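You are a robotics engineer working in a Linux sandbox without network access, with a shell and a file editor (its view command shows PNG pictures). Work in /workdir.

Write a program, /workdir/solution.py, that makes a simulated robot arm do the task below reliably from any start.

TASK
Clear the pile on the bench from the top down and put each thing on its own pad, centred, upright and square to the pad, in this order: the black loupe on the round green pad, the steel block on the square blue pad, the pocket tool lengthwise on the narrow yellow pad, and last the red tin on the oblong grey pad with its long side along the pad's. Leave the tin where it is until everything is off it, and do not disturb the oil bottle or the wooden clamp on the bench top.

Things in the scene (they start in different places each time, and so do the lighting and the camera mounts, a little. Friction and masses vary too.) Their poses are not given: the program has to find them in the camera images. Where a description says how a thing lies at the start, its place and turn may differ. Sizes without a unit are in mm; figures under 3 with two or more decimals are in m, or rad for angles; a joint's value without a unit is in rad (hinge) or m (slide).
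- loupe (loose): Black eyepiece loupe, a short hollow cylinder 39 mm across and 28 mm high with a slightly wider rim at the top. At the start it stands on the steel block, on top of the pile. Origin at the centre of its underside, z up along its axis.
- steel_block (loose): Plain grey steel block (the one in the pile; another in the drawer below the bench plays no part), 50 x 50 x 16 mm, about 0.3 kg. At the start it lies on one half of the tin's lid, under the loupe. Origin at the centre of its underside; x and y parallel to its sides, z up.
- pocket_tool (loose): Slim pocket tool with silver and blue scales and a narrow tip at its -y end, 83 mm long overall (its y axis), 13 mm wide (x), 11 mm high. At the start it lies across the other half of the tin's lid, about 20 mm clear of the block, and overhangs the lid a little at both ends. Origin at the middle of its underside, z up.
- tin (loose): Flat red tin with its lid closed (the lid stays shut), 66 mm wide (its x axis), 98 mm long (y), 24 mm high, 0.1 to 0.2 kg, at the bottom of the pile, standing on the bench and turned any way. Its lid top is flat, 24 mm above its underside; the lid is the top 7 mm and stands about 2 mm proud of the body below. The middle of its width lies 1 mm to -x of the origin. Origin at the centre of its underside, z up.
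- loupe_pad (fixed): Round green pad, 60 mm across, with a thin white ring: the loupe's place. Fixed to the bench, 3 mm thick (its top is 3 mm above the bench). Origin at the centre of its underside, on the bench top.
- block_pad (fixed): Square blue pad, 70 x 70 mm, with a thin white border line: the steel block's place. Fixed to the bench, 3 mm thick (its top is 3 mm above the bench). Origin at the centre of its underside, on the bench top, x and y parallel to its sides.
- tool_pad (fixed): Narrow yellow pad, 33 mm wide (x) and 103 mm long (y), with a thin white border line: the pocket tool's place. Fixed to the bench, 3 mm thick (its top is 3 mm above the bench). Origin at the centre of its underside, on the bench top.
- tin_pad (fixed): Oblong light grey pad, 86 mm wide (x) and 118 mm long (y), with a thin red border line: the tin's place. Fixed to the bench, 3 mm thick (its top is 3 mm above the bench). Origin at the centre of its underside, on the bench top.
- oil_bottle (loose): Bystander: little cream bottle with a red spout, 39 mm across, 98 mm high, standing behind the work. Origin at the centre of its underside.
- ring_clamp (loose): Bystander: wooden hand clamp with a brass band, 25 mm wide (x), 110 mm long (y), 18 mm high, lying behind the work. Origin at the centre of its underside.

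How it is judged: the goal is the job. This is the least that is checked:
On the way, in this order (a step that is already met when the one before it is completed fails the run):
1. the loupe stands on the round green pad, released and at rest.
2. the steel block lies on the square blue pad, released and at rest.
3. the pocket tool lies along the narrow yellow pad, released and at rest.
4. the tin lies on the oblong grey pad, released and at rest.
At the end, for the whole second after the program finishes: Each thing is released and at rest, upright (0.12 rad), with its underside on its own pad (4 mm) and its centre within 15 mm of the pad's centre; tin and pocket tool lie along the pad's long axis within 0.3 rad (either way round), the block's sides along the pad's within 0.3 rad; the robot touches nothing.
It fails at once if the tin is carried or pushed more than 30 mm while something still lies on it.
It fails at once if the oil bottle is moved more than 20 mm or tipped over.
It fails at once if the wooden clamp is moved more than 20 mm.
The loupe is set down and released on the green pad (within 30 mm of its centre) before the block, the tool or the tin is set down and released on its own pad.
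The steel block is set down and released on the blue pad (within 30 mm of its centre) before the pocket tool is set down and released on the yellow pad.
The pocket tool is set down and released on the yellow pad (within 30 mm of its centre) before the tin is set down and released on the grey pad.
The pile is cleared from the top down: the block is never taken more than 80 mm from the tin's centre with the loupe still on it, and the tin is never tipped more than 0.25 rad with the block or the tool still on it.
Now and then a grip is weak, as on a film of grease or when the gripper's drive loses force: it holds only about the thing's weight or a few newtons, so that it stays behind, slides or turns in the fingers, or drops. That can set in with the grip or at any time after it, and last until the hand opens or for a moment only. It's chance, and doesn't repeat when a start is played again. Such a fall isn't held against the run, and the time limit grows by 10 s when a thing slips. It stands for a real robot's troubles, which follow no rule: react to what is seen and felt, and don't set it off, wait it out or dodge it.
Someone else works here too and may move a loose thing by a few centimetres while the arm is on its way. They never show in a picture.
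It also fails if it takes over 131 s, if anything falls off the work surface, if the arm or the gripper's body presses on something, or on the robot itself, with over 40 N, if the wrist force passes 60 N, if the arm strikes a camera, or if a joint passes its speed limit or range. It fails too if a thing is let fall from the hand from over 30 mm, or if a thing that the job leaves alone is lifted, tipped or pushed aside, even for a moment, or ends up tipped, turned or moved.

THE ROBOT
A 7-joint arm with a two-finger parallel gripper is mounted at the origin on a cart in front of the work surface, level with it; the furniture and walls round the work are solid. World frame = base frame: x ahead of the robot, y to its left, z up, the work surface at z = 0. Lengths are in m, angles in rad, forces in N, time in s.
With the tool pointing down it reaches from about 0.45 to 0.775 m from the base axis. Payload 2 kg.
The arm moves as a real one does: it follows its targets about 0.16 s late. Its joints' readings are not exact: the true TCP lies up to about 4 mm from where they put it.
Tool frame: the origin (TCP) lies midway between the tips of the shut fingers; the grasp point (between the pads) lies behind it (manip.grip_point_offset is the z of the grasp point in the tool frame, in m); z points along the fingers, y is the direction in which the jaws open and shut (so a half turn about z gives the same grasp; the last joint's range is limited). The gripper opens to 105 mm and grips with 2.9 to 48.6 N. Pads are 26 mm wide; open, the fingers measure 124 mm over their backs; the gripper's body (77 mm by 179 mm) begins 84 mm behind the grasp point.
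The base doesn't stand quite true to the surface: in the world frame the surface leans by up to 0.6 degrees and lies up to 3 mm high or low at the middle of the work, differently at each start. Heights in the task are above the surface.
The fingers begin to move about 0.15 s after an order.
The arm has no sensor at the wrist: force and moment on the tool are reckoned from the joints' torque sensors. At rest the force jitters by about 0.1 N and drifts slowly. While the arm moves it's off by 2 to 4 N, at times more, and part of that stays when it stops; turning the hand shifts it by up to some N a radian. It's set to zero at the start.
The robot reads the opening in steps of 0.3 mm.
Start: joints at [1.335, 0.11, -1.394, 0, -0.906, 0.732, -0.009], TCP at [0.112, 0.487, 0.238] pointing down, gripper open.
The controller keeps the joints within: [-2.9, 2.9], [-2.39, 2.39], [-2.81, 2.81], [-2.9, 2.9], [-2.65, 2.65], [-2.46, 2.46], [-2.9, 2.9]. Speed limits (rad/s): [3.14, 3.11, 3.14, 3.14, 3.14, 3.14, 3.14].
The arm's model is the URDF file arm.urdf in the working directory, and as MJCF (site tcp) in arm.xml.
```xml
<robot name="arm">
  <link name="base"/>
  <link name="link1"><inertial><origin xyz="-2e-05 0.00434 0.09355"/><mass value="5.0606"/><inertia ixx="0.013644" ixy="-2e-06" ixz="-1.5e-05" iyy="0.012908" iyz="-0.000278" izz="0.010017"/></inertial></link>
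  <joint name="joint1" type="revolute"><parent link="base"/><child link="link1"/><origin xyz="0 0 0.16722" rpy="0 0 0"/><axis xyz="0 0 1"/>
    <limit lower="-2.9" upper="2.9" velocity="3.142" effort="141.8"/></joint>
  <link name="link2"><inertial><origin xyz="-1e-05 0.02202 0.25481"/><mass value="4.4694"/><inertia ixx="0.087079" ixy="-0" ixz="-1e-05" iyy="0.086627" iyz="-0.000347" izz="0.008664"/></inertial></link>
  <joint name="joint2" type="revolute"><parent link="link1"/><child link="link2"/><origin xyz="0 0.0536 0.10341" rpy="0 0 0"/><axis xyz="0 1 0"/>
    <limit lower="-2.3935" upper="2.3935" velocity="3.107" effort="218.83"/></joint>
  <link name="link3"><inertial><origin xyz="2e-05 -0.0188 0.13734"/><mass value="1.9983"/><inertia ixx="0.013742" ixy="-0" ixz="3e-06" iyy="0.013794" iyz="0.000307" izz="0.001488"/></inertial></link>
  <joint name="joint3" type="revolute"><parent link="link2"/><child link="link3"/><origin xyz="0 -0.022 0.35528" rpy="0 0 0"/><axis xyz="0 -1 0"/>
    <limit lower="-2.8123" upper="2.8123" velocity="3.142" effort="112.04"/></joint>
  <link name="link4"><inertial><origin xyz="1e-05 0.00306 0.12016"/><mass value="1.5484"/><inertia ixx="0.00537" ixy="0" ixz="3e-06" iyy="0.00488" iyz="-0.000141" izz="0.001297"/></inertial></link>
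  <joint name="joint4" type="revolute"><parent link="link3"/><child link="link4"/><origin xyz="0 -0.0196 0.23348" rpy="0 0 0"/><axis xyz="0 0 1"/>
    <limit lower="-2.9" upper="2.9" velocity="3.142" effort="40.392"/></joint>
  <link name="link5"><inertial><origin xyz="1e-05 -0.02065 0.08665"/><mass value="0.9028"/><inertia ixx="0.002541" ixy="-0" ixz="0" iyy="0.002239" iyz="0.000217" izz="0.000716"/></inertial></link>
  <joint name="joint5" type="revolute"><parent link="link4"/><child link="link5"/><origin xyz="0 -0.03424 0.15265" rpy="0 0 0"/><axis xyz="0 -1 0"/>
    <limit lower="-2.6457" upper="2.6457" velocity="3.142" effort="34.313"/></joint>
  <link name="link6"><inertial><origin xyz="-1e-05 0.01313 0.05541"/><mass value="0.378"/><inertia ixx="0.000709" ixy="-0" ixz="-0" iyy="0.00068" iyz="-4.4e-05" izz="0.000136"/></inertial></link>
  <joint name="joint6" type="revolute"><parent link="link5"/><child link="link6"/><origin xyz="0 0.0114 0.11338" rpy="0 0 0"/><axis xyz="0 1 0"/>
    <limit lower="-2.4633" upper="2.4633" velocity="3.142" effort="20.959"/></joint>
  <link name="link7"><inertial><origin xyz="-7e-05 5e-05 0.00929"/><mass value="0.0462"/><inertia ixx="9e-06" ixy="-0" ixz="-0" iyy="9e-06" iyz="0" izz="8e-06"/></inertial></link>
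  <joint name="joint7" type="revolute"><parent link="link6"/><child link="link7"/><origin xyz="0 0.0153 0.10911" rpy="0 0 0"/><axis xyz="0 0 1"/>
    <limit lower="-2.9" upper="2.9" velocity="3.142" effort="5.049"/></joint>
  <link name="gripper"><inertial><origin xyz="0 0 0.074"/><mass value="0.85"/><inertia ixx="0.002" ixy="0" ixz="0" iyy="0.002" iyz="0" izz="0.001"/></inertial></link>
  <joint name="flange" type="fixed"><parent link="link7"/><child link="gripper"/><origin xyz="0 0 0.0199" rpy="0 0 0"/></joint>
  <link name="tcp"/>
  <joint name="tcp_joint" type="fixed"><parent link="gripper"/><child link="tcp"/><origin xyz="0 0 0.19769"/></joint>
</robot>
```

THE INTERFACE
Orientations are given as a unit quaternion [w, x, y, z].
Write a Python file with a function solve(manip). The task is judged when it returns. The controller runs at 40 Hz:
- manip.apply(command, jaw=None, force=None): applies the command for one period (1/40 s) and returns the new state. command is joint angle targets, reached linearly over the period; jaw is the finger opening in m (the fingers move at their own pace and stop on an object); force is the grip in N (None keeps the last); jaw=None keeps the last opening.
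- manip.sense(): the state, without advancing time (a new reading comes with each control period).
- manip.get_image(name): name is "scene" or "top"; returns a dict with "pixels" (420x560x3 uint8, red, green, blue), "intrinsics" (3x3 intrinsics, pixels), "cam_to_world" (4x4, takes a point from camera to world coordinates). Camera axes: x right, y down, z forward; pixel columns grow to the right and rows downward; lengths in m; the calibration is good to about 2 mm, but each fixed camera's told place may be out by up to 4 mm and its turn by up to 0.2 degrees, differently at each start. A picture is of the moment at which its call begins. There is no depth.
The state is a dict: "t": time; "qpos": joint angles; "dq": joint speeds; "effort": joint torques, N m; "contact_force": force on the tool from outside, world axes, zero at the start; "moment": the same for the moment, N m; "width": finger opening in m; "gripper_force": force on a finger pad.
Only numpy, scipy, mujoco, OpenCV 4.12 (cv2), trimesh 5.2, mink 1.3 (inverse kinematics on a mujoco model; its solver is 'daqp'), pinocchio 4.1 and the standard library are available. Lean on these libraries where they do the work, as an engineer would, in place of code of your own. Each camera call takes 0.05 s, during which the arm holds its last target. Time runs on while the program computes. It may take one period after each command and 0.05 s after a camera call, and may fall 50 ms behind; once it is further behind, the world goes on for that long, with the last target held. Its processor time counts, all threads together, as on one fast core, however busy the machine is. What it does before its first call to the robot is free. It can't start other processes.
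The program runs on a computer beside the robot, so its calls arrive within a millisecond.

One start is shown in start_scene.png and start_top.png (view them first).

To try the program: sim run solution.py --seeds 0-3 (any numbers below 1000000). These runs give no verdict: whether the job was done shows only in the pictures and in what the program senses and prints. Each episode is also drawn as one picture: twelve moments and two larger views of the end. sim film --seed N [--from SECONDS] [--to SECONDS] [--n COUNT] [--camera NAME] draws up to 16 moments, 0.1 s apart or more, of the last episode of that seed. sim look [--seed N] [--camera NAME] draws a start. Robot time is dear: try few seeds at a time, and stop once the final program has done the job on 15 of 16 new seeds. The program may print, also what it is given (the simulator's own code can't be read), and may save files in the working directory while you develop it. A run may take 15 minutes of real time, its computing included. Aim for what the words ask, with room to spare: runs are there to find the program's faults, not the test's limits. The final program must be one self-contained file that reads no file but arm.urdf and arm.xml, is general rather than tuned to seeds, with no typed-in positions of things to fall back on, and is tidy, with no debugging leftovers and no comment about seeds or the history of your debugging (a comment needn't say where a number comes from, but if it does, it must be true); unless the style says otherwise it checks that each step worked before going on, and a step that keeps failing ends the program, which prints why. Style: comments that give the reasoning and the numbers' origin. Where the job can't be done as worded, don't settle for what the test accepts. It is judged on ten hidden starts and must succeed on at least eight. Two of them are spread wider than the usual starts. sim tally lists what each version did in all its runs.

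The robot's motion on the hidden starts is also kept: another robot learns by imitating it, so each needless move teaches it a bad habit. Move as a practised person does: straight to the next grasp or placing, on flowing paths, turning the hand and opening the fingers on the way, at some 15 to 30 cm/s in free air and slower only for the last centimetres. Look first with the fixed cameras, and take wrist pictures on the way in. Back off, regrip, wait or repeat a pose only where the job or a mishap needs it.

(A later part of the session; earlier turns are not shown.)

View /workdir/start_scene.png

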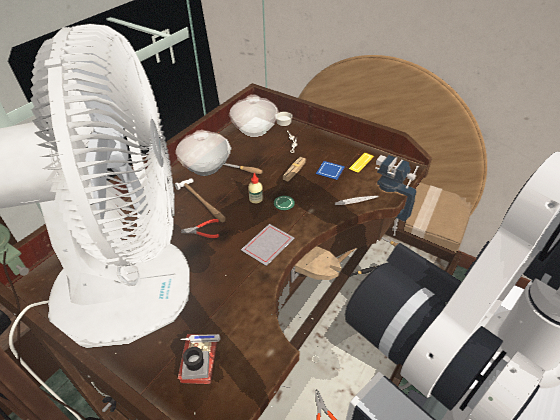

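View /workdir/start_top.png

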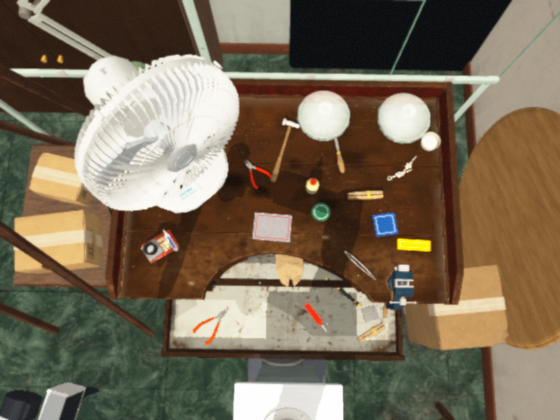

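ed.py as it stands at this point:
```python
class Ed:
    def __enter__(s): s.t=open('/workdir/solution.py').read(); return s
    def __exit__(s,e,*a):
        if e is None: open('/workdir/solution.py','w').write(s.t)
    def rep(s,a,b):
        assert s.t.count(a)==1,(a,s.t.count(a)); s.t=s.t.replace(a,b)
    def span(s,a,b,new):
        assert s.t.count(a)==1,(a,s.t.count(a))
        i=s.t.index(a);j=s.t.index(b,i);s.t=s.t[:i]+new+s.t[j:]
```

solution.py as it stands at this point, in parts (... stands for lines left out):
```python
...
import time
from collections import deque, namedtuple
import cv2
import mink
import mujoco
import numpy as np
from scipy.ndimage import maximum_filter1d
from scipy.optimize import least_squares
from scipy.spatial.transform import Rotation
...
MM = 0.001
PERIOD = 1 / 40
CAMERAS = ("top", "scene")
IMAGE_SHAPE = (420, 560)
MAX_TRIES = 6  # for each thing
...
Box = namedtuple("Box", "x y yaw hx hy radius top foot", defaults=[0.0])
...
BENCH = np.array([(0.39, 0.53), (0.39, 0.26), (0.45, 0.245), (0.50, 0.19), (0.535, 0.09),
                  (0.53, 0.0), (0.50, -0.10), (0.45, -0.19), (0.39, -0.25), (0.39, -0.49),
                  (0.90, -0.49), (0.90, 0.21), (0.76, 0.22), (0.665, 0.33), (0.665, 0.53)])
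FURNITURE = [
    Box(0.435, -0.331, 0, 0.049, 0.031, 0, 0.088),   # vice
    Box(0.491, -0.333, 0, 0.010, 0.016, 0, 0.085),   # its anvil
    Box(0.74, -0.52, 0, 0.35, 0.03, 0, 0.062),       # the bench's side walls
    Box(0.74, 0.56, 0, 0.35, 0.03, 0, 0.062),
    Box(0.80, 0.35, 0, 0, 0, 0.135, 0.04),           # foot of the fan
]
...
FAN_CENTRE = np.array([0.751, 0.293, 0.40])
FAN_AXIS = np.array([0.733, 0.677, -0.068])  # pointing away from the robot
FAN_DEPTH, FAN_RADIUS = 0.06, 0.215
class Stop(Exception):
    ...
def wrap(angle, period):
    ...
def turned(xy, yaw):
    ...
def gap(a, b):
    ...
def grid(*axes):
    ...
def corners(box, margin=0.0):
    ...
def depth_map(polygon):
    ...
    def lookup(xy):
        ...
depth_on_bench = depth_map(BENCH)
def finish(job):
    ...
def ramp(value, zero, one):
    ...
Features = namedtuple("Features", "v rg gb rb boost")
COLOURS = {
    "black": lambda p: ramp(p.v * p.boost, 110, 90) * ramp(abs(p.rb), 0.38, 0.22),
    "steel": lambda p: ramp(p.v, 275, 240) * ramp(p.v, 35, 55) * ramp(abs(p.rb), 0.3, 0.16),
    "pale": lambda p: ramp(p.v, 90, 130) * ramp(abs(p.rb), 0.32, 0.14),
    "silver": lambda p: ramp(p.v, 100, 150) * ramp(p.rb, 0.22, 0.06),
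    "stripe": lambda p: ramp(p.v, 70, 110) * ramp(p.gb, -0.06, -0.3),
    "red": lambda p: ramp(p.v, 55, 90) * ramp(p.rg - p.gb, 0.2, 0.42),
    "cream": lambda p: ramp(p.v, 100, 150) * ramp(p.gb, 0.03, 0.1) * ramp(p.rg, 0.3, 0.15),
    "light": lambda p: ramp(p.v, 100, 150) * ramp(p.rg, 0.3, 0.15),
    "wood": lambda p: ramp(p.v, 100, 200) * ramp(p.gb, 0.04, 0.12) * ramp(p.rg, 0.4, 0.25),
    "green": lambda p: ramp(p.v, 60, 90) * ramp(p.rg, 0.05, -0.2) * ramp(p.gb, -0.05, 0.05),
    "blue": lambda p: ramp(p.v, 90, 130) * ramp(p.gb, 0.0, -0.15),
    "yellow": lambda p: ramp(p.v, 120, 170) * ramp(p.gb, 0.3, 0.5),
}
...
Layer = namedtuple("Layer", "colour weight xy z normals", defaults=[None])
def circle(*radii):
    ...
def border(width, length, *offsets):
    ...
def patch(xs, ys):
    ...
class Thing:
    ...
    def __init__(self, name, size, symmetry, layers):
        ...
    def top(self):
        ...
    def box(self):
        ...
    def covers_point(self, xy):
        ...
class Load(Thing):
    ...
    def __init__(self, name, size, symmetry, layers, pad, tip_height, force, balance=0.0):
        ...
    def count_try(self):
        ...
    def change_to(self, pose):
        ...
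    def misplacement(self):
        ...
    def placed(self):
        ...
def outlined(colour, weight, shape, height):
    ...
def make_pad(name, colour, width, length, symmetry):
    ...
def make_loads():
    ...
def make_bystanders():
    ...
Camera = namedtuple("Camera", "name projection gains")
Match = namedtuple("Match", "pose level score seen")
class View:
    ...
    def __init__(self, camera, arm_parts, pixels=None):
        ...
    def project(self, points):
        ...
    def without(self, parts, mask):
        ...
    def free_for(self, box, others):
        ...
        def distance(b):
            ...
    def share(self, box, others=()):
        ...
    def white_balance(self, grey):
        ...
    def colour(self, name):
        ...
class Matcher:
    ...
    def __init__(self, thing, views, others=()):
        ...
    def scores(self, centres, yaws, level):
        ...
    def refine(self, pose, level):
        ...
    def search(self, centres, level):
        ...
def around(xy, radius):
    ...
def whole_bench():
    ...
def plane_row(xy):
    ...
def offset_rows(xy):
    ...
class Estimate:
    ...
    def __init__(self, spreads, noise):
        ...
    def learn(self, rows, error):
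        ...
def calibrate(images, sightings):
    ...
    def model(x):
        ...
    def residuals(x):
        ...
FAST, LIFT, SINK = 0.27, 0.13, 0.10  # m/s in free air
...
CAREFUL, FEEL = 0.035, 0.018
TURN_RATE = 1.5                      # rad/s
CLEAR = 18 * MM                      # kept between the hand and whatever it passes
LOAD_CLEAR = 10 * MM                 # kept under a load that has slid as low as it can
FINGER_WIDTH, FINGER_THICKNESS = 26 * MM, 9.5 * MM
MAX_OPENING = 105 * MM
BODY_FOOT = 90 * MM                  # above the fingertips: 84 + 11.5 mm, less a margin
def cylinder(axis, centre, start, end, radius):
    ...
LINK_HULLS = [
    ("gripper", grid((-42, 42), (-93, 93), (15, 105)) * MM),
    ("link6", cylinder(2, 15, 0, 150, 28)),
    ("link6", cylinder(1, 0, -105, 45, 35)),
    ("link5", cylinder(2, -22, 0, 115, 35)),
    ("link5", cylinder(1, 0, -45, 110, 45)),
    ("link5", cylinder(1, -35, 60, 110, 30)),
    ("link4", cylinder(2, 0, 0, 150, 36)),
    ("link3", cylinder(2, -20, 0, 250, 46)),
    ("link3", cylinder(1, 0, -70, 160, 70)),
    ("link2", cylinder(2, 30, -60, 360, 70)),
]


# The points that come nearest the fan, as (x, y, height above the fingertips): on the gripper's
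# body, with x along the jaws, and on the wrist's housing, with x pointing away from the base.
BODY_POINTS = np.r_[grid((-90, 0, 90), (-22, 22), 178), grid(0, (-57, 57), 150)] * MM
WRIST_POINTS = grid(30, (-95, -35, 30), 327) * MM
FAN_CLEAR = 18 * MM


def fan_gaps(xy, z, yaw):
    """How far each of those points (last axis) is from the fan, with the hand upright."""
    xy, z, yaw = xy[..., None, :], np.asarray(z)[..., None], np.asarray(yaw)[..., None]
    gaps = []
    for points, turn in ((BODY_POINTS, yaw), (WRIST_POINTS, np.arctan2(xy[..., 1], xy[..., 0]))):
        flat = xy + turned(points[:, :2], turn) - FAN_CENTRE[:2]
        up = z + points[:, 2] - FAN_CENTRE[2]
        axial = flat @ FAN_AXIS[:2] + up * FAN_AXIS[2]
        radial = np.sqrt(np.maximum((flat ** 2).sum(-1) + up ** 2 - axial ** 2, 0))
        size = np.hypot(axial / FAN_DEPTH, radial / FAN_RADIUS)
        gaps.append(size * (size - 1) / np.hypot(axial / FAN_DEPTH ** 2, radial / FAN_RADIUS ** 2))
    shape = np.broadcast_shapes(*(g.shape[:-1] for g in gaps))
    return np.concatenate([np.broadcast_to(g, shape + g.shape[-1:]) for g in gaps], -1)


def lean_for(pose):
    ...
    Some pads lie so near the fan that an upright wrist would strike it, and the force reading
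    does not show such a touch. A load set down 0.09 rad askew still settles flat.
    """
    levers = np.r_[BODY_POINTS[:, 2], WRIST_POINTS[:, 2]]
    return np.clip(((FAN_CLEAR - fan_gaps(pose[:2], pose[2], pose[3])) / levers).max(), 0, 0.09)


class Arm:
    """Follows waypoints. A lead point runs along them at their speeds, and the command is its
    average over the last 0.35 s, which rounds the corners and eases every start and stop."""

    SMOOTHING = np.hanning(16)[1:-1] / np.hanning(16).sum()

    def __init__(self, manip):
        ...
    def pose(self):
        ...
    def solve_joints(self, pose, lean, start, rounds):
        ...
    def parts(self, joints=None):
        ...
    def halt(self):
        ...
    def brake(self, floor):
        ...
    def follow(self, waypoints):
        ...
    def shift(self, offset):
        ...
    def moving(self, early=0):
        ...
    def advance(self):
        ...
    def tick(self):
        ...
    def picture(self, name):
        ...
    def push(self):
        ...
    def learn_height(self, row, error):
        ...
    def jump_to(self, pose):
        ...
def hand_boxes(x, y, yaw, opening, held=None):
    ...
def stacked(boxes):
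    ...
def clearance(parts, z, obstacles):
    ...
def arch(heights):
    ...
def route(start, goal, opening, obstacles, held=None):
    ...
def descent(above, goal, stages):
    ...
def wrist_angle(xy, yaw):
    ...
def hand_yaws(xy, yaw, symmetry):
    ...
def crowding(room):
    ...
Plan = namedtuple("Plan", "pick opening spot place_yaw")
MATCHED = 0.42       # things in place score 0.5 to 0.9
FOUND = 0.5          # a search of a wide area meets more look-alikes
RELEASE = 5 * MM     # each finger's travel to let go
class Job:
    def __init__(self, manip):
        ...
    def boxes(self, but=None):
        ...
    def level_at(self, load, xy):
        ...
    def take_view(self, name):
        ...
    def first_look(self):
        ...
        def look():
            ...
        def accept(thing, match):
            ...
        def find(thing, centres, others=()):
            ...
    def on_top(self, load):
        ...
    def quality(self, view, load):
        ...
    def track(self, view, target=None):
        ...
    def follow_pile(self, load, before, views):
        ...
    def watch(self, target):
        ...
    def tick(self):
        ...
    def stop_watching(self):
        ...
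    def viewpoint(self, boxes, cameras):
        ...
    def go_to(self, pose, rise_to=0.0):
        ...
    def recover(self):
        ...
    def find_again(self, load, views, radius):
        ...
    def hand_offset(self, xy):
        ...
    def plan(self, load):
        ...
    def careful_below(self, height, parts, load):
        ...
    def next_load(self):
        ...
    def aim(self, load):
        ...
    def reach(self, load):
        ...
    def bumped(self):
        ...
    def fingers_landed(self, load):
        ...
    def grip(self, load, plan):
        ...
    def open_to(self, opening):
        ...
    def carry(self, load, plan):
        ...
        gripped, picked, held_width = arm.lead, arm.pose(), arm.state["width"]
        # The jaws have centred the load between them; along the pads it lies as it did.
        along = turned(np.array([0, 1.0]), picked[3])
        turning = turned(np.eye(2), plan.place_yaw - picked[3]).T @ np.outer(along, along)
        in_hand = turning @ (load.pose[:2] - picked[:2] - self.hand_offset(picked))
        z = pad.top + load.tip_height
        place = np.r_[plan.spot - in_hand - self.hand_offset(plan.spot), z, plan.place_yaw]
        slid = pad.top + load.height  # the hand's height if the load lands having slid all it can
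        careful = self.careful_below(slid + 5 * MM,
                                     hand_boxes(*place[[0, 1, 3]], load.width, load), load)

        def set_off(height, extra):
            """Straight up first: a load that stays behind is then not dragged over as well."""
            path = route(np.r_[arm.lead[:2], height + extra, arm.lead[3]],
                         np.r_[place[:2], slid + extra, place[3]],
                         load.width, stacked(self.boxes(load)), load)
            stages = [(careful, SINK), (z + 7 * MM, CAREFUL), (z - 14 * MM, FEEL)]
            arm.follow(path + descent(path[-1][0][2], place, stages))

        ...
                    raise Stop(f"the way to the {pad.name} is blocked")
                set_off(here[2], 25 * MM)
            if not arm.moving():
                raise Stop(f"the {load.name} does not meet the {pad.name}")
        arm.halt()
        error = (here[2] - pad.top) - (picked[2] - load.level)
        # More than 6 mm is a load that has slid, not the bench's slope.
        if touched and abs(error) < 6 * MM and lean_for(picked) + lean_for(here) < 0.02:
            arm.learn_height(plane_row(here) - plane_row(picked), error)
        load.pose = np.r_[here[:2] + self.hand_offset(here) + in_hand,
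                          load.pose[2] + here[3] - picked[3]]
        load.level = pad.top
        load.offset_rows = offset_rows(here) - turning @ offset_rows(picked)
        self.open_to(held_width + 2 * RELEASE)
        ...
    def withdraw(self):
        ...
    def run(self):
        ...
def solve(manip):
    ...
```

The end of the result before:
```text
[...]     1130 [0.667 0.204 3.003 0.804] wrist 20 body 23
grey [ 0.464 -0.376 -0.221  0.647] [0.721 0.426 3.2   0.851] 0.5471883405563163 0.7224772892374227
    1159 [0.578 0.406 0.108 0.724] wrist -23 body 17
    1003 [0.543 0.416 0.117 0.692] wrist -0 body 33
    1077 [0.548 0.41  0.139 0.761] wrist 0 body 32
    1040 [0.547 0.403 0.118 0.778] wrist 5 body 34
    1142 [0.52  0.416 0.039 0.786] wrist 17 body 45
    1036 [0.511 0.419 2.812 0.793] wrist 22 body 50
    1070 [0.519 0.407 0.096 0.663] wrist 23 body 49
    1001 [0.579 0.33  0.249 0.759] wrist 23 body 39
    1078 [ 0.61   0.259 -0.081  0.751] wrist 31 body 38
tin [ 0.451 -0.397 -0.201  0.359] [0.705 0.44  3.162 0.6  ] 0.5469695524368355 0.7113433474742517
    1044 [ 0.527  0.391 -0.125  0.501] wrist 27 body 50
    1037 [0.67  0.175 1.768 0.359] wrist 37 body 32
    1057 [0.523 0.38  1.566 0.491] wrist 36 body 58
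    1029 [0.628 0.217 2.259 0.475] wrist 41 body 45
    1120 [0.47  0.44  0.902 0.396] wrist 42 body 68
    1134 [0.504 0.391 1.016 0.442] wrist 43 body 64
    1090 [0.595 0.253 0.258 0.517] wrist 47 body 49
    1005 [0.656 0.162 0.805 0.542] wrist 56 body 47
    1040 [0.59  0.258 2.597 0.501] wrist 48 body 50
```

```bash
cd /workdir && cat > t7.py <<'EOF'
from ed import Ed
with Ed() as e:
    e.span('def fan_gaps(xy, z, yaw):','class Arm:','''def fan_gaps(xy, z, yaw, lean=0.0):
    """How far each of those points (last axis) is from the fan, the hand leaning back from it."""
    xy, z, yaw = xy[..., None, :], np.asarray(z)[..., None], np.asarray(yaw)[..., None]
    gaps = []
    for points, turn in ((BODY_POINTS, yaw), (WRIST_POINTS, np.arctan2(xy[..., 1], xy[..., 0]))):
        flat = xy + turned(points[:, :2], turn) - FAN_CENTRE[:2]
        flat = flat - np.sin(lean) * points[:, 2:] * FAN_AXIS[:2]
        up = z + points[:, 2] - FAN_CENTRE[2]
        axial = flat @ FAN_AXIS[:2] + up * FAN_AXIS[2]
        radial = np.sqrt(np.maximum((flat ** 2).sum(-1) + up ** 2 - axial ** 2, 0))
        size = np.hypot(axial / FAN_DEPTH, radial / FAN_RADIUS)
        gaps.append(size * (size - 1) / np.hypot(axial / FAN_DEPTH ** 2, radial / FAN_RADIUS ** 2))
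    shape = np.broadcast_shapes(*(g.shape[:-1] for g in gaps))
    return np.concatenate([np.broadcast_to(g, shape + g.shape[-1:]) for g in gaps], -1)


def lean_for(pose):
    """How far the hand must lean back from the fan, about its fingertips.

    Some pads lie so far under the fan that an upright wrist would strike it, and the force
    reading does not show such a touch. A load set down askew by MAX_LEAN still settles flat:
    the slimmest, the tool, would only topple at 0.87 rad.
    """
    levers = np.r_[BODY_POINTS[:, 2], WRIST_POINTS[:, 2]]
    lean = 0.0
    for _ in range(3):  # the fan is curved, so one step falls short
        lack = ((FAN_CLEAR - fan_gaps(pose[:2], pose[2], pose[3], lean)) / levers).max()
        if lack <= 0:
            break
        lean = min(lean + lack, MAX_LEAN)
    return lean


''')
    e.rep('FAN_CLEAR = 18 * MM\n','FAN_CLEAR = 18 * MM\nMAX_LEAN = 0.3  # enough for a pad under the fan at the end of the arm\'s reach\n')
    e.rep('''        slid = pad.top + load.height  # the hand's height if the load lands having slid all it can
''','''        # A leaning hand tilts the load, whose low corner then lands early.
        lean = lean_for(picked) + lean_for(place)
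        dip = lean * np.hypot(load.width, load.length) / 2
        slid = pad.top + load.height + dip  # the hand's height if the load lands having slid fully
''')
    e.rep('(z + 7 * MM, CAREFUL), (z - 14 * MM, FEEL)','(z + dip + 7 * MM, CAREFUL), (z - 14 * MM, FEEL)')
    e.rep('and lean_for(picked) + lean_for(here) < 0.02:','and lean < 0.02:')
EOF
python t7.py; cat > t8.py <<'EOF'
import numpy as np,solution as S,mujoco
np.set_printoptions(precision=3,suppress=True,linewidth=200)
class M:
    def sense(s): return dict(qpos=[1.335,.11,-1.394,0,-.906,.732,-.009],contact_force=np.zeros(3),width=.02)
a=S.Arm(M())
def dist(p):
    v=p-S.FAN_CENTRE;ax=v@S.FAN_AXIS;r=np.sqrt((v*v).sum(-1)-ax**2);k=np.hypot(ax/S.FAN_DEPTH,r/S.FAN_RADIUS);return k*(k-1)/np.hypot(ax/S.FAN_DEPTH**2,r/S.FAN_RADIUS**2)
def real(pose,lean):
    q=a.solve_joints(pose,lean,np.array([.6,.5,-1.2,0,-.8,.7,0]),40);a.data.qpos[:]=q;mujoco.mj_kinematics(a.model,a.data)
    b=a.data.body('link6');ax=b.xmat.reshape(3,3)[:,1]
    c=b.xpos+np.linspace(-.095,.03,8)[:,None]*ax
    b5=a.data.body('link5');c5=b5.xpos+np.linspace(-.045,.11,8)[:,None]*ax
    return dist(c).min()-.03,dist(c5).min()-.045,q
print('contact',real(np.array([.563,.433,.025,3.49]),.09))
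for r in(.70,.72,.745,.775):
  for az in(.25,.35,.45,.55,.6,.65,.7):
    for z in (.01,.06):
        p=np.array([r*np.cos(az),r*np.sin(az),z,az+1.57]);l=S.lean_for(p);g=S.fan_gaps(p[:2],p[2],p[3],l)
        w,w5,q=real(p,l)
        print(r,az,p[:3],'lean %.3f model wrist %.0f body %.0f real wrist %.0f j5 %.0f'%(l,g[-3:].min()*1e3,g[:-3].min()*1e3,w*1e3,w5*1e3),q)
EOF
python t8.py
```

```text
contact (np.float64(0.001064737803774727), np.float64(0.06091772014636544), array([ 0.644,  0.723, -1.11 ,  0.01 , -0.608,  0.612, -1.278]))
0.7 0.25 [0.678 0.173 0.01 ] lean 0.000 model wrist 33 body 34 real wrist 36 j5 57 [ 0.244  0.793 -1.03   0.    -0.62   0.699 -0.006]
0.7 0.25 [0.678 0.173 0.06 ] lean 0.000 model wrist 34 body 22 real wrist 37 j5 66 [ 0.244  0.745 -0.99   0.    -0.646  0.761 -0.006]
0.7 0.35 [0.658 0.24  0.01 ] lean 0.040 model wrist 18 body 31 real wrist 21 j5 53 [ 0.335  0.759 -1.085  0.017 -0.615  0.646 -0.02 ]
0.7 0.35 [0.658 0.24  0.06 ] lean 0.063 model wrist 26 body 18 real wrist 29 j5 69 [ 0.329  0.69  -1.075  0.026 -0.641  0.679 -0.026]
0.7 0.45 [0.63  0.304 0.01 ] lean 0.086 model wrist 18 body 35 real wrist 18 j5 60 [ 0.429  0.719 -1.148  0.029 -0.608  0.585 -0.03 ]
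0.7 0.45 [0.63  0.304 0.06 ] lean 0.188 model wrist 50 body 18 real wrist 50 j5 96 [ 0.408  0.585 -1.244  0.068 -0.62   0.516 -0.064]
0.7 0.55 [0.597 0.366 0.01 ] lean 0.088 model wrist 18 body 38 real wrist 16 j5 66 [ 0.533  0.715 -1.156  0.02  -0.606  0.579 -0.023]
0.7 0.55 [0.597 0.366 0.06 ] lean 0.087 model wrist 18 body 26 real wrist 16 j5 75 [ 0.533  0.664 -1.115  0.019 -0.636  0.641 -0.021]
0.7 0.6 [0.578 0.395 0.01 ] lean 0.097 model wrist 18 body 37 real wrist 18 j5 71 [ 0.585  0.707 -1.169  0.017 -0.604  0.566 -0.02 ]
0.7 0.6 [0.578 0.395 0.06 ] lean 0.096 model wrist 18 body 23 real wrist 18 j5 79 [ 0.585  0.656 -1.128  0.016 -0.635  0.629 -0.018]
0.7 0.65 [0.557 0.424 0.01 ] lean 0.107 model wrist 18 body 41 real wrist 17 j5 72 [ 0.637  0.698 -1.184  0.013 -0.601  0.553 -0.017]
0.7 0.65 [0.557 0.424 0.06 ] lean 0.106 model wrist 18 body 25 real wrist 17 j5 81 [ 0.637  0.646 -1.144  0.012 -0.632  0.613 -0.015]
0.7 0.7 [0.535 0.451 0.01 ] lean 0.101 model wrist 18 body 50 real wrist 13 j5 69 [ 0.69   0.703 -1.176  0.006 -0.602  0.56  -0.011]
0.7 0.7 [0.535 0.451 0.06 ] lean 0.102 model wrist 18 body 31 real wrist 13 j5 78 [ 0.69   0.649 -1.139  0.006 -0.633  0.618 -0.01 ]
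0.72 0.25 [0.698 0.178 0.01 ] lean 0.007 model wrist 18 body 22 real wrist 21 j5 44 [ 0.242  0.842 -0.955  0.003 -0.602  0.736 -0.008]
0.72 0.25 [0.698 0.178 0.06 ] lean 0.079 model wrist 42 body 18 real wrist 45 j5 73 [ 0.222  0.735 -1.011  0.041 -0.624  0.704 -0.035]
0.72 0.35 [0.676 0.247 0.01 ] lean 0.098 model wrist 18 body 26 real wrist 20 j5 53 [ 0.322  0.765 -1.081  0.043 -0.595  0.612 -0.041]
0.72 0.35 [0.676 0.247 0.06 ] lean 0.186 model wrist 47 body 18 real wrist 49 j5 85 [ 0.3    0.645 -1.157  0.087 -0.614  0.559 -0.076]
0.72 0.45 [0.648 0.313 0.01 ] lean 0.167 model wrist 24 body 34 real wrist 24 j5 65 [ 0.414  0.707 -1.179  0.06  -0.583  0.517 -0.058]
0.72 0.45 [0.648 0.313 0.06 ] lean 0.300 model wrist 65 body 15 real wrist 65 j5 107 [ 0.386  0.556 -1.309  0.124 -0.594  0.405 -0.116]
0.72 0.55 [0.614 0.376 0.01 ] lean 0.176 model wrist 25 body 35 real wrist 22 j5 72 [ 0.523  0.695 -1.199  0.044 -0.577  0.5   -0.044]
0.72 0.55 [0.614 0.376 0.06 ] lean 0.168 model wrist 24 body 21 real wrist 20 j5 79 [ 0.524  0.648 -1.15   0.04  -0.609  0.57  -0.038]
0.72 0.6 [0.594 0.407 0.01 ] lean 0.188 model wrist 27 body 34 real wrist 27 j5 79 [ 0.576  0.684 -1.218  0.036 -0.572  0.483 -0.038]
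0.72 0.6 [0.594 0.407 0.06 ] lean 0.179 model wrist 25 body 19 real wrist 24 j5 86 [ 0.577  0.637 -1.169  0.033 -0.606  0.554 -0.032]
0.72 0.65 [0.573 0.436 0.01 ] lean 0.224 model wrist 34 body 41 real wrist 35 j5 89 [ 0.63   0.655 -1.27   0.031 -0.56   0.435 -0.033]
0.72 0.65 [0.573 0.436 0.06 ] lean 0.218 model wrist 33 body 25 real wrist 33 j5 96 [ 0.63   0.604 -1.224  0.028 -0.595  0.502 -0.029]
0.72 0.7 [0.551 0.464 0.01 ] lean 0.171 model wrist 20 body 49 real wrist 15 j5 72 [ 0.688  0.696 -1.198  0.011 -0.574  0.503 -0.015]
0.72 0.7 [0.551 0.464 0.06 ] lean 0.195 model wrist 26 body 29 real wrist 22 j5 87 [ 0.688  0.622 -1.194  0.012 -0.6    0.531 -0.016]
0.745 0.25 [0.722 0.184 0.01 ] lean 0.099 model wrist 26 body 18 real wrist 29 j5 50 [ 0.218  0.837 -0.971  0.052 -0.577  0.672 -0.046]
0.745 0.25 [0.722 0.184 0.06 ] lean 0.206 model wrist 61 body 18 real wrist 63 j5 88 [ 0.186  0.707 -1.069  0.117 -0.603  0.591 -0.096]
0.745 0.35 [0.7   0.255 0.01 ] lean 0.190 model wrist 24 body 20 real wrist 26 j5 57 [ 0.301  0.76  -1.101  0.091 -0.571  0.539 -0.082]
0.745 0.35 [0.7   0.255 0.06 ] lean 0.300 model wrist 60 body 13 real wrist 61 j5 94 [ 0.271  0.631 -1.199  0.156 -0.597  0.451 -0.138]
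0.745 0.45 [0.671 0.324 0.01 ] lean 0.300 model wrist 40 body 32 real wrist 40 j5 76 [ 0.388  0.677 -1.252  0.128 -0.556  0.38  -0.123]
0.745 0.45 [0.671 0.324 0.06 ] lean 0.300 model wrist 41 body -6 real wrist 41 j5 86 [ 0.389  0.619 -1.219  0.121 -0.582  0.443 -0.109]
0.745 0.55 [0.635 0.389 0.01 ] lean 0.300 model wrist 38 body 32 real wrist 34 j5 81 [ 0.506  0.668 -1.268  0.088 -0.539  0.378 -0.086]
0.745 0.55 [0.635 0.389 0.06 ] lean 0.300 model wrist 39 body 20 real wrist 34 j5 90 [ 0.507  0.61  -1.235  0.083 -0.569  0.438 -0.077]
0.745 0.6 [0.615 0.421 0.01 ] lean 0.300 model wrist 37 body 31 real wrist 36 j5 87 [ 0.566  0.665 -1.274  0.067 -0.532  0.377 -0.067]
0.745 0.6 [0.615 0.421 0.06 ] lean 0.300 model wrist 37 body 15 real wrist 36 j5 96 [ 0.566  0.607 -1.24   0.063 -0.564  0.437 -0.06 ]
0.745 0.65 [0.593 0.451 0.01 ] lean 0.249 model wrist 18 body 34 real wrist 19 j5 75 [ 0.629  0.7   -1.21   0.034 -0.542  0.444 -0.036]
0.745 0.65 [0.593 0.451 0.06 ] lean 0.300 model wrist 33 body 16 real wrist 34 j5 97 [ 0.625  0.605 -1.244  0.042 -0.56   0.436 -0.042]
0.745 0.7 [0.57 0.48 0.01] lean 0.253 model wrist 21 body 51 real wrist 17 j5 74 [ 0.686  0.695 -1.218  0.018 -0.539  0.438 -0.021]
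0.745 0.7 [0.57 0.48 0.06] lean 0.245 model wrist 18 body 22 real wrist 14 j5 80 [ 0.686  0.647 -1.17   0.016 -0.573  0.507 -0.019]
0.775 0.25 [0.751 0.192 0.01 ] lean 0.242 model wrist 46 body 17 real wrist 48 j5 66 [ 0.179  0.815 -1.025  0.145 -0.562  0.539 -0.123]
0.775 0.25 [0.751 0.192 0.06 ] lean 0.300 model wrist 65 body 9 real wrist 67 j5 90 [ 0.16   0.726 -1.059  0.183 -0.592  0.519 -0.15 ]
0.775 0.35 [0.728 0.266 0.01 ] lean 0.300 model wrist 31 body 14 real wrist 32 j5 60 [ 0.275  0.765 -1.115  0.16  -0.559  0.439 -0.143]
0.775 0.35 [0.728 0.266 0.06 ] lean 0.300 model wrist 32 body -12 real wrist 33 j5 70 [ 0.276  0.711 -1.084  0.152 -0.578  0.505 -0.127]
0.775 0.45 [0.698 0.337 0.01 ] lean 0.300 model wrist 12 body 16 real wrist 12 j5 53 [ 0.392  0.753 -1.137  0.124 -0.541  0.432 -0.113]
0.775 0.45 [0.698 0.337 0.06 ] lean 0.300 model wrist 12 body -9 real wrist 12 j5 62 [ 0.392  0.698 -1.105  0.117 -0.564  0.495 -0.1  ]
0.775 0.55 [0.661 0.405 0.01 ] lean 0.300 model wrist 10 body 13 real wrist 7 j5 58 [ 0.509  0.744 -1.154  0.085 -0.525  0.429 -0.079]
0.775 0.55 [0.661 0.405 0.06 ] lean 0.300 model wrist 10 body -8 real wrist 7 j5 67 [ 0.509  0.689 -1.121  0.08  -0.552  0.489 -0.071]
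0.775 0.6 [0.64  0.438 0.01 ] lean 0.300 model wrist 8 body 17 real wrist 9 j5 64 [ 0.568  0.741 -1.16   0.064 -0.519  0.428 -0.062]
0.775 0.6 [0.64  0.438 0.06 ] lean 0.300 model wrist 8 body -13 real wrist 8 j5 72 [ 0.568  0.686 -1.126  0.061 -0.548  0.487 -0.055]
0.775 0.65 [0.617 0.469 0.01 ] lean 0.300 model wrist 4 body 33 real wrist 6 j5 64 [ 0.626  0.738 -1.165  0.043 -0.514  0.427 -0.043]
0.775 0.65 [0.617 0.469 0.06 ] lean 0.300 model wrist 5 body -5 real wrist 5 j5 72 [ 0.626  0.684 -1.13   0.041 -0.544  0.486 -0.039]
0.775 0.7 [0.593 0.499 0.01 ] lean 0.042 model wrist 4 body 49 real wrist -73 j5 -1 [ 0.693  0.971 -0.76   0.002 -0.539  0.83  -0.006]
0.775 0.7 [0.593 0.499 0.06 ] lean 0.164 model wrist -50 body 21 real wrist -38 j5 36 [ 0.69   0.802 -0.926  0.01  -0.565  0.685 -0.012]
```

```bash
cd /workdir && cat > t7.py <<'EOF'
from ed import Ed
with Ed() as e:
    e.span('    levers = np.r_[BODY_POINTS','class Arm:','''    leans = np.linspace(0, MAX_LEAN, 16)
    gaps = fan_gaps(pose[:2], pose[2], pose[3], leans[:, None, None]).min(-1)
    return np.interp(FAN_CLEAR, np.maximum.accumulate(gaps), leans)


''')
EOF
python t7.py; python t8.py | grep -v "^0.775 0.[345]"; python -c "
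import solution as S,numpy as np,timeit
p=np.array([.57,.43,.02,3.4]);print(S.lean_for(p),S.lean_for(np.array([.112,.487,.238,2.9])),S.lean_for(np.array([.6,-.3,.05,1])),timeit.timeit(lambda:S.lean_for(p),number=200)/200)
print(max(S.lean_for(np.array([x,y,z,w])) for x in np.arange(0.1,.75,.03) for y in np.arange(-.5,.5,.03) for z in(.01,.1,.24) for w in (0,1,2) if S.fan_gaps(np.array([x,y]),z,w).min()>.0181))"
```

```text
contact (np.float64(0.001064737803774727), np.float64(0.06091772014636544), array([ 0.644,  0.723, -1.11 ,  0.01 , -0.608,  0.612, -1.278]))
0.7 0.25 [0.678 0.173 0.01 ] lean 0.000 model wrist 33 body 34 real wrist 36 j5 57 [ 0.244  0.793 -1.03   0.    -0.62   0.699 -0.006]
0.7 0.25 [0.678 0.173 0.06 ] lean 0.000 model wrist 34 body 22 real wrist 37 j5 66 [ 0.244  0.745 -0.99   0.    -0.646  0.761 -0.006]
0.7 0.35 [0.658 0.24  0.01 ] lean 0.040 model wrist 18 body 31 real wrist 21 j5 53 [ 0.335  0.759 -1.085  0.017 -0.615  0.646 -0.02 ]
0.7 0.35 [0.658 0.24  0.06 ] lean 0.063 model wrist 26 body 18 real wrist 29 j5 69 [ 0.329  0.69  -1.075  0.026 -0.641  0.678 -0.026]
0.7 0.45 [0.63  0.304 0.01 ] lean 0.086 model wrist 18 body 35 real wrist 18 j5 60 [ 0.429  0.719 -1.148  0.029 -0.608  0.585 -0.03 ]
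0.7 0.45 [0.63  0.304 0.06 ] lean 0.192 model wrist 51 body 18 real wrist 51 j5 97 [ 0.408  0.582 -1.249  0.07  -0.62   0.512 -0.066]
0.7 0.55 [0.597 0.366 0.01 ] lean 0.088 model wrist 18 body 38 real wrist 16 j5 66 [ 0.533  0.715 -1.156  0.02  -0.606  0.579 -0.023]
0.7 0.55 [0.597 0.366 0.06 ] lean 0.087 model wrist 18 body 26 real wrist 16 j5 75 [ 0.533  0.664 -1.115  0.019 -0.636  0.641 -0.021]
0.7 0.6 [0.578 0.395 0.01 ] lean 0.097 model wrist 18 body 37 real wrist 18 j5 71 [ 0.585  0.707 -1.169  0.017 -0.604  0.566 -0.02 ]
0.7 0.6 [0.578 0.395 0.06 ] lean 0.096 model wrist 18 body 23 real wrist 18 j5 79 [ 0.585  0.656 -1.128  0.016 -0.635  0.629 -0.018]
0.7 0.65 [0.557 0.424 0.01 ] lean 0.107 model wrist 18 body 41 real wrist 17 j5 72 [ 0.637  0.698 -1.184  0.013 -0.601  0.553 -0.017]
0.7 0.65 [0.557 0.424 0.06 ] lean 0.106 model wrist 18 body 25 real wrist 17 j5 81 [ 0.637  0.646 -1.144  0.012 -0.632  0.613 -0.015]
0.7 0.7 [0.535 0.451 0.01 ] lean 0.101 model wrist 18 body 50 real wrist 13 j5 69 [ 0.69   0.703 -1.176  0.006 -0.602  0.56  -0.011]
0.7 0.7 [0.535 0.451 0.06 ] lean 0.103 model wrist 18 body 31 real wrist 13 j5 78 [ 0.69   0.649 -1.139  0.006 -0.633  0.618 -0.01 ]
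0.72 0.25 [0.698 0.178 0.01 ] lean 0.007 model wrist 18 body 22 real wrist 21 j5 44 [ 0.242  0.842 -0.955  0.003 -0.602  0.736 -0.008]
0.72 0.25 [0.698 0.178 0.06 ] lean 0.079 model wrist 42 body 18 real wrist 45 j5 73 [ 0.222  0.735 -1.011  0.041 -0.624  0.704 -0.035]
0.72 0.35 [0.676 0.247 0.01 ] lean 0.098 model wrist 18 body 26 real wrist 20 j5 53 [ 0.322  0.765 -1.081  0.043 -0.595  0.612 -0.041]
0.72 0.35 [0.676 0.247 0.06 ] lean 0.187 model wrist 47 body 18 real wrist 49 j5 86 [ 0.299  0.644 -1.158  0.087 -0.614  0.558 -0.077]
0.72 0.45 [0.648 0.313 0.01 ] lean 0.147 model wrist 18 body 34 real wrist 18 j5 60 [ 0.418  0.721 -1.154  0.052 -0.586  0.542 -0.051]
0.72 0.45 [0.648 0.313 0.06 ] lean 0.300 model wrist 65 body 15 real wrist 65 j5 107 [ 0.386  0.556 -1.309  0.124 -0.594  0.405 -0.116]
0.72 0.55 [0.614 0.376 0.01 ] lean 0.151 model wrist 18 body 32 real wrist 15 j5 66 [ 0.526  0.715 -1.165  0.036 -0.582  0.533 -0.037]
0.72 0.55 [0.614 0.376 0.06 ] lean 0.152 model wrist 18 body 19 real wrist 16 j5 75 [ 0.526  0.662 -1.127  0.035 -0.612  0.592 -0.034]
0.72 0.6 [0.594 0.407 0.01 ] lean 0.159 model wrist 18 body 32 real wrist 18 j5 72 [ 0.579  0.707 -1.179  0.029 -0.579  0.52  -0.031]
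0.72 0.6 [0.594 0.407 0.06 ] lean 0.174 model wrist 23 body 18 real wrist 22 j5 84 [ 0.578  0.642 -1.161  0.031 -0.607  0.561 -0.031]
0.72 0.65 [0.573 0.436 0.01 ] lean 0.170 model wrist 18 body 37 real wrist 18 j5 73 [ 0.633  0.697 -1.195  0.021 -0.575  0.505 -0.024]
0.72 0.65 [0.573 0.436 0.06 ] lean 0.172 model wrist 19 body 19 real wrist 18 j5 83 [ 0.633  0.643 -1.16   0.021 -0.606  0.562 -0.022]
0.72 0.7 [0.551 0.464 0.01 ] lean 0.164 model wrist 18 body 50 real wrist 13 j5 70 [ 0.689  0.702 -1.188  0.01  -0.576  0.512 -0.015]
0.72 0.7 [0.551 0.464 0.06 ] lean 0.165 model wrist 18 body 27 real wrist 13 j5 79 [ 0.689  0.648 -1.152  0.01  -0.607  0.57  -0.014]
0.745 0.25 [0.722 0.184 0.01 ] lean 0.102 model wrist 28 body 18 real wrist 30 j5 51 [ 0.217  0.834 -0.976  0.054 -0.577  0.667 -0.047]
0.745 0.25 [0.722 0.184 0.06 ] lean 0.206 model wrist 61 body 18 real wrist 63 j5 88 [ 0.186  0.707 -1.069  0.117 -0.603  0.591 -0.097]
0.745 0.35 [0.7   0.255 0.01 ] lean 0.174 model wrist 19 body 19 real wrist 21 j5 53 [ 0.305  0.773 -1.08   0.081 -0.572  0.561 -0.073]
0.745 0.35 [0.7   0.255 0.06 ] lean 0.300 model wrist 60 body 13 real wrist 61 j5 94 [ 0.271  0.631 -1.199  0.156 -0.597  0.451 -0.138]
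0.745 0.45 [0.671 0.324 0.01 ] lean 0.225 model wrist 18 body 27 real wrist 18 j5 59 [ 0.404  0.727 -1.159  0.086 -0.561  0.483 -0.081]
0.745 0.45 [0.671 0.324 0.06 ] lean 0.300 model wrist 41 body -6 real wrist 41 j5 86 [ 0.389  0.619 -1.219  0.121 -0.582  0.443 -0.109]
0.745 0.55 [0.635 0.389 0.01 ] lean 0.230 model wrist 18 body 25 real wrist 15 j5 66 [ 0.516  0.718 -1.177  0.061 -0.553  0.472 -0.058]
0.745 0.55 [0.635 0.389 0.06 ] lean 0.290 model wrist 36 body 18 real wrist 31 j5 88 [ 0.508  0.618 -1.221  0.079 -0.571  0.452 -0.073]
0.745 0.6 [0.615 0.421 0.01 ] lean 0.238 model wrist 18 body 25 real wrist 18 j5 72 [ 0.572  0.709 -1.192  0.048 -0.548  0.459 -0.048]
0.745 0.6 [0.615 0.421 0.06 ] lean 0.300 model wrist 37 body 15 real wrist 36 j5 96 [ 0.566  0.607 -1.24   0.063 -0.564  0.437 -0.06 ]
0.745 0.65 [0.593 0.451 0.01 ] lean 0.249 model wrist 18 body 34 real wrist 19 j5 75 [ 0.629  0.699 -1.21   0.034 -0.542  0.443 -0.036]
0.745 0.65 [0.593 0.451 0.06 ] lean 0.300 model wrist 33 body 16 real wrist 34 j5 97 [ 0.625  0.605 -1.244  0.042 -0.56   0.436 -0.042]
0.745 0.7 [0.57 0.48 0.01] lean 0.243 model wrist 18 body 52 real wrist 14 j5 71 [ 0.686  0.703 -1.204  0.017 -0.542  0.451 -0.02 ]
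0.745 0.7 [0.57 0.48 0.06] lean 0.244 model wrist 18 body 22 real wrist 14 j5 80 [ 0.686  0.647 -1.169  0.016 -0.573  0.508 -0.019]
0.775 0.25 [0.751 0.192 0.01 ] lean 0.254 model wrist 50 body 18 real wrist 52 j5 69 [ 0.175  0.808 -1.038  0.154 -0.565  0.521 -0.132]
0.775 0.25 [0.751 0.192 0.06 ] lean 0.300 model wrist 65 body 9 real wrist 67 j5 90 [ 0.16   0.726 -1.059  0.183 -0.592  0.519 -0.15 ]
0.775 0.6 [0.64  0.438 0.01 ] lean 0.300 model wrist 8 body 17 real wrist 9 j5 64 [ 0.568  0.741 -1.16   0.064 -0.519  0.428 -0.062]
0.775 0.6 [0.64  0.438 0.06 ] lean 0.300 model wrist 8 body -13 real wrist 8 j5 72 [ 0.568  0.686 -1.126  0.061 -0.548  0.487 -0.055]
0.775 0.65 [0.617 0.469 0.01 ] lean 0.300 model wrist 4 body 33 real wrist 6 j5 64 [ 0.626  0.738 -1.165  0.043 -0.514  0.427 -0.043]
0.775 0.65 [0.617 0.469 0.06 ] lean 0.300 model wrist 5 body -5 real wrist 5 j5 72 [ 0.626  0.684 -1.13   0.041 -0.544  0.486 -0.039]
0.775 0.7 [0.593 0.499 0.01 ] lean 0.300 model wrist 7 body 50 real wrist 3 j5 62 [ 0.685  0.737 -1.168  0.022 -0.511  0.427 -0.024]
0.775 0.7 [0.593 0.499 0.06 ] lean 0.300 model wrist 7 body 19 real wrist 2 j5 70 [ 0.685  0.683 -1.133  0.021 -0.542  0.485 -0.022]
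0.15153649040111453 0.0 0.0 0.00013881568999750017
0.0
```

```bash
cd /workdir && sim run solution.py --seeds 102,1159,1112,1093 | tee -a final.txt
```

```text
seed 102: ran (34.04 s, 0.37 s of it while the program computed)
  peaks (forces smoothed over 0.04 s; joint_speed as a share of its limit): {'wrist_N': 20.36, 'joint_speed': 0.55}
  printed:
    the grip on the pocket tool is weak
    loupe: 4.0 mm from its pad's centre, turned 0.00 rad
    steel block: 5.0 mm from its pad's centre, turned 0.01 rad
    pocket tool: 3.0 mm from its pad's centre, turned 0.01 rad
    tin: 6.2 mm from its pad's centre, turned 0.01 rad
seed 1159: ran (30.0 s, 0.38 s of it while the program computed)
  peaks (forces smoothed over 0.04 s; joint_speed as a share of its limit): {'wrist_N': 15.11, 'joint_speed': 0.54}
  printed:
    the grip on the pocket tool is weak
    loupe: 5.0 mm from its pad's centre, turned 0.00 rad
    steel block: 0.1 mm from its pad's centre, turned 0.00 rad
    pocket tool: 2.3 mm from its pad's centre, turned 0.01 rad
    tin: 1.5 mm from its pad's centre, turned 0.00 rad
seed 1112: ran (29.4 s, 0.33 s of it while the program computed)
  peaks (forces smoothed over 0.04 s; joint_speed as a share of its limit): {'wrist_N': 14.79, 'joint_speed': 0.49}
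  printed:
    loupe: 1.1 mm from its pad's centre, turned 0.00 rad
    steel block: 2.0 mm from its pad's centre, turned 0.00 rad
    pocket tool: 5.1 mm from its pad's centre, turned 0.00 rad
    tin: 1.8 mm from its pad's centre, turned 0.03 rad
seed 1093: ran (26.72 s, 0.35 s of it while the program computed)
  peaks (forces smoothed over 0.04 s; joint_speed as a share of its limit): {'wrist_N': 15.66, 'joint_speed': 0.44}
  printed:
    loupe: 1.5 mm from its pad's centre, turned 0.00 rad
    steel block: 2.7 mm from its pad's centre, turned 0.00 rad
    pocket tool: 1.8 mm from its pad's centre, turned 0.00 rad
    tin: 3.2 mm from its pad's centre, turned 0.00 rad
seed 102 drawn, picture: /workdir/pics/film_86_102.png
seed 1093 drawn, picture: /workdir/pics/film_86_1093.png
seed 1112 drawn, picture: /workdir/pics/film_86_1112.png
seed 1159 drawn, picture: /workdir/pics/film_86_1159.png
4 run
```

View /workdir/pics/film_86_102.png

View /workdir/pics/film_86_1159.png

```bash
cd /workdir && sim tally | tail -4
```

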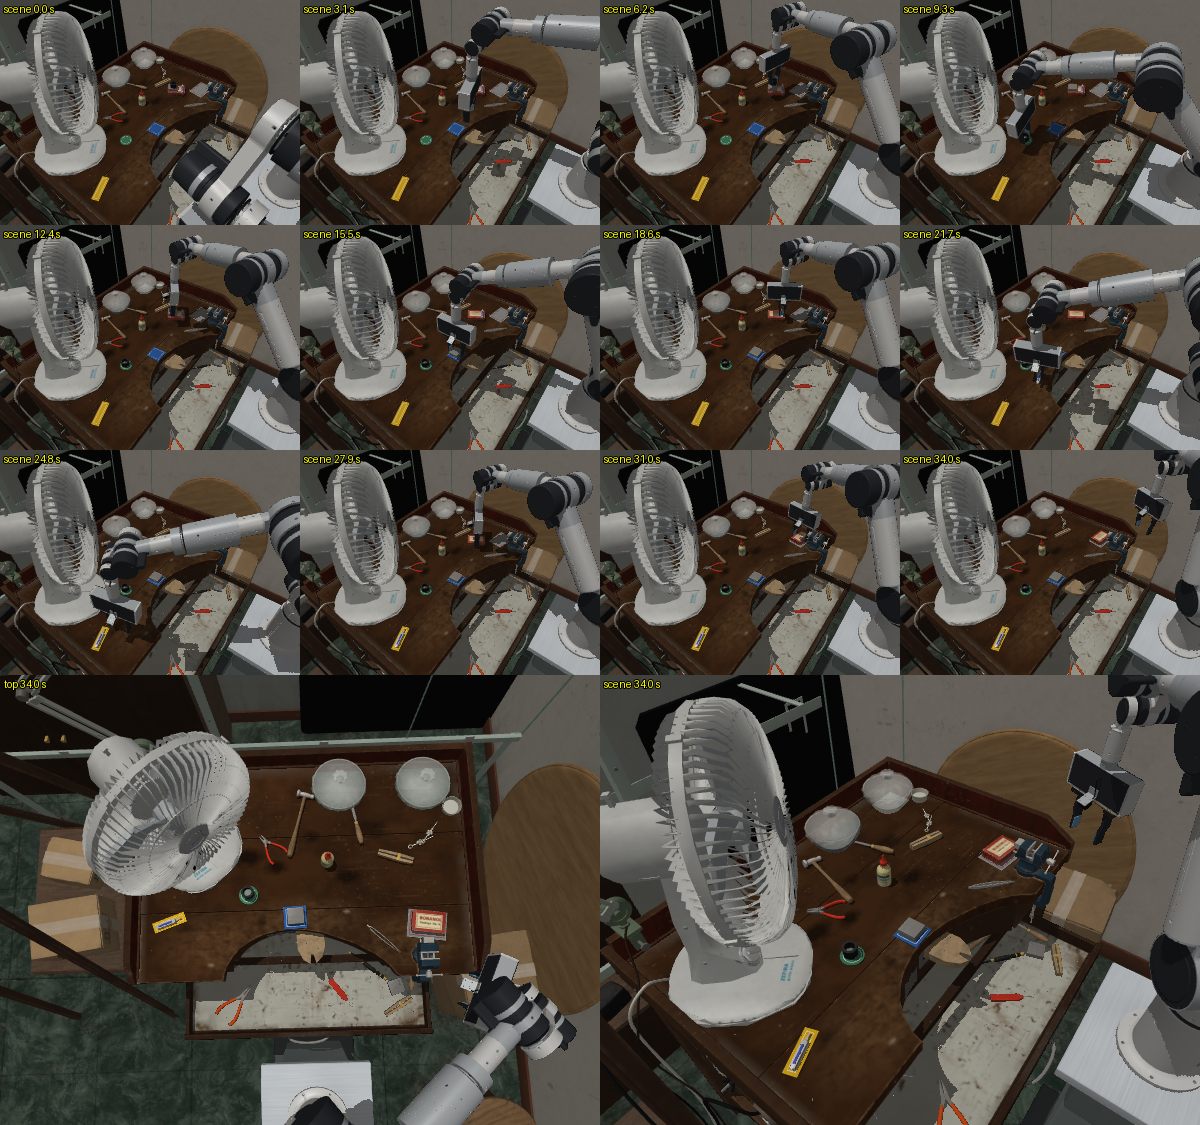

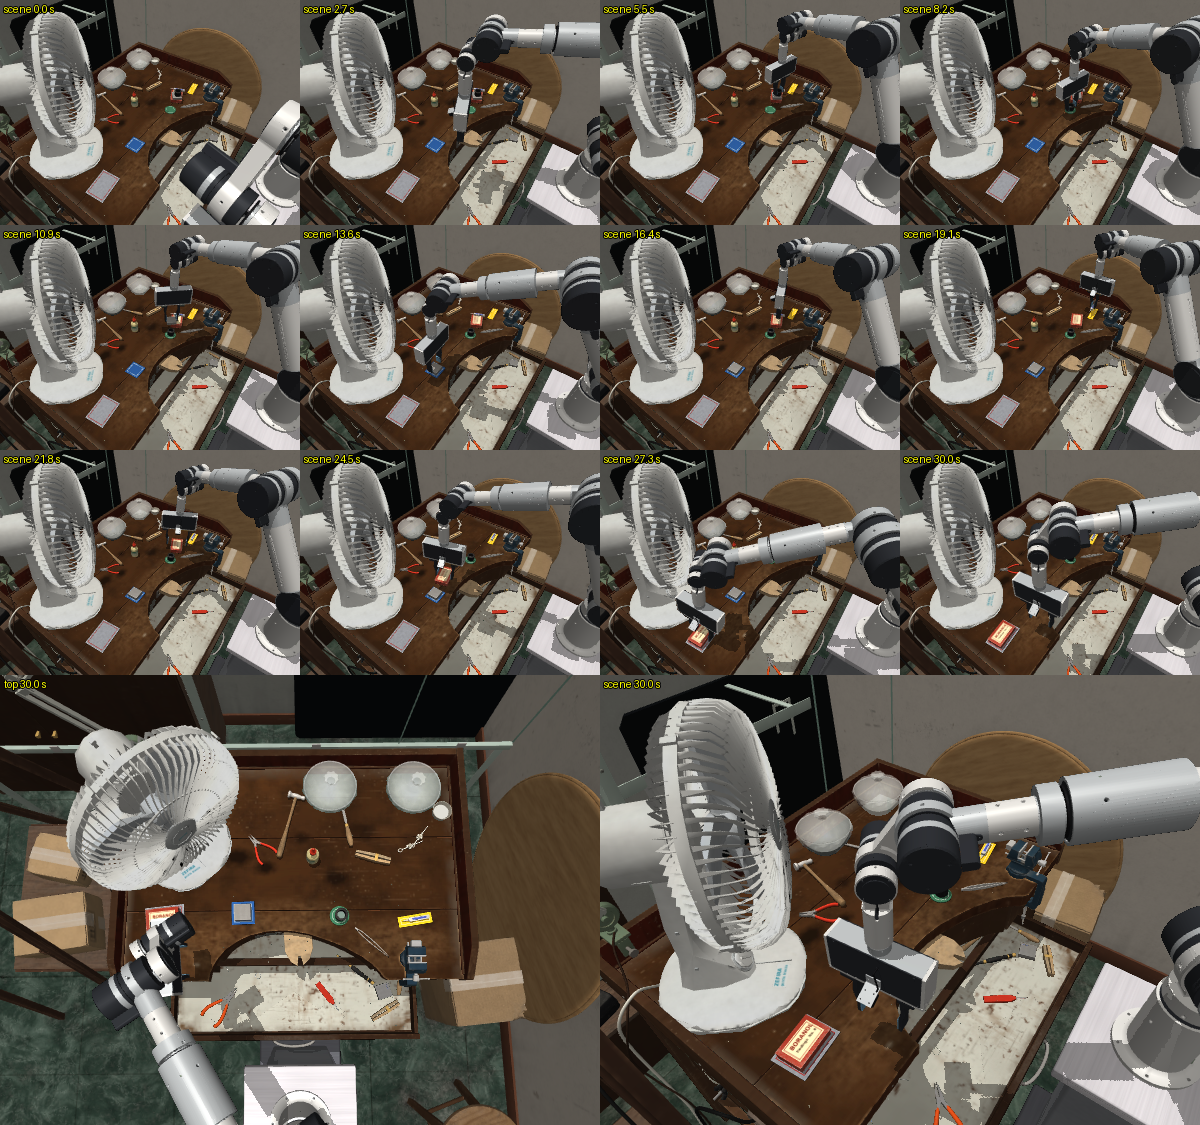

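```text
version 16, dev.py: 3 runs, on seeds 33,36-37; peak wrist force 35 N, highest fall 16 mm, largest shift of a thing to be left alone 0 mm
version 17, solution.py: 4 runs, on seeds 100-103; peak wrist force 17 N, highest fall 0 mm, largest shift of a thing to be left alone 0 mm
version 18, dev.py: 1 runs, on seeds 102; peak wrist force 13 N, highest fall 0 mm, largest shift of a thing to be left alone 0 mm
version 19, solution.py as it stands: 4 runs, on seeds 102,1093,1112,1159; peak wrist force 20 N, highest fall 0 mm, largest shift of a thing to be left alone 0 mm
```

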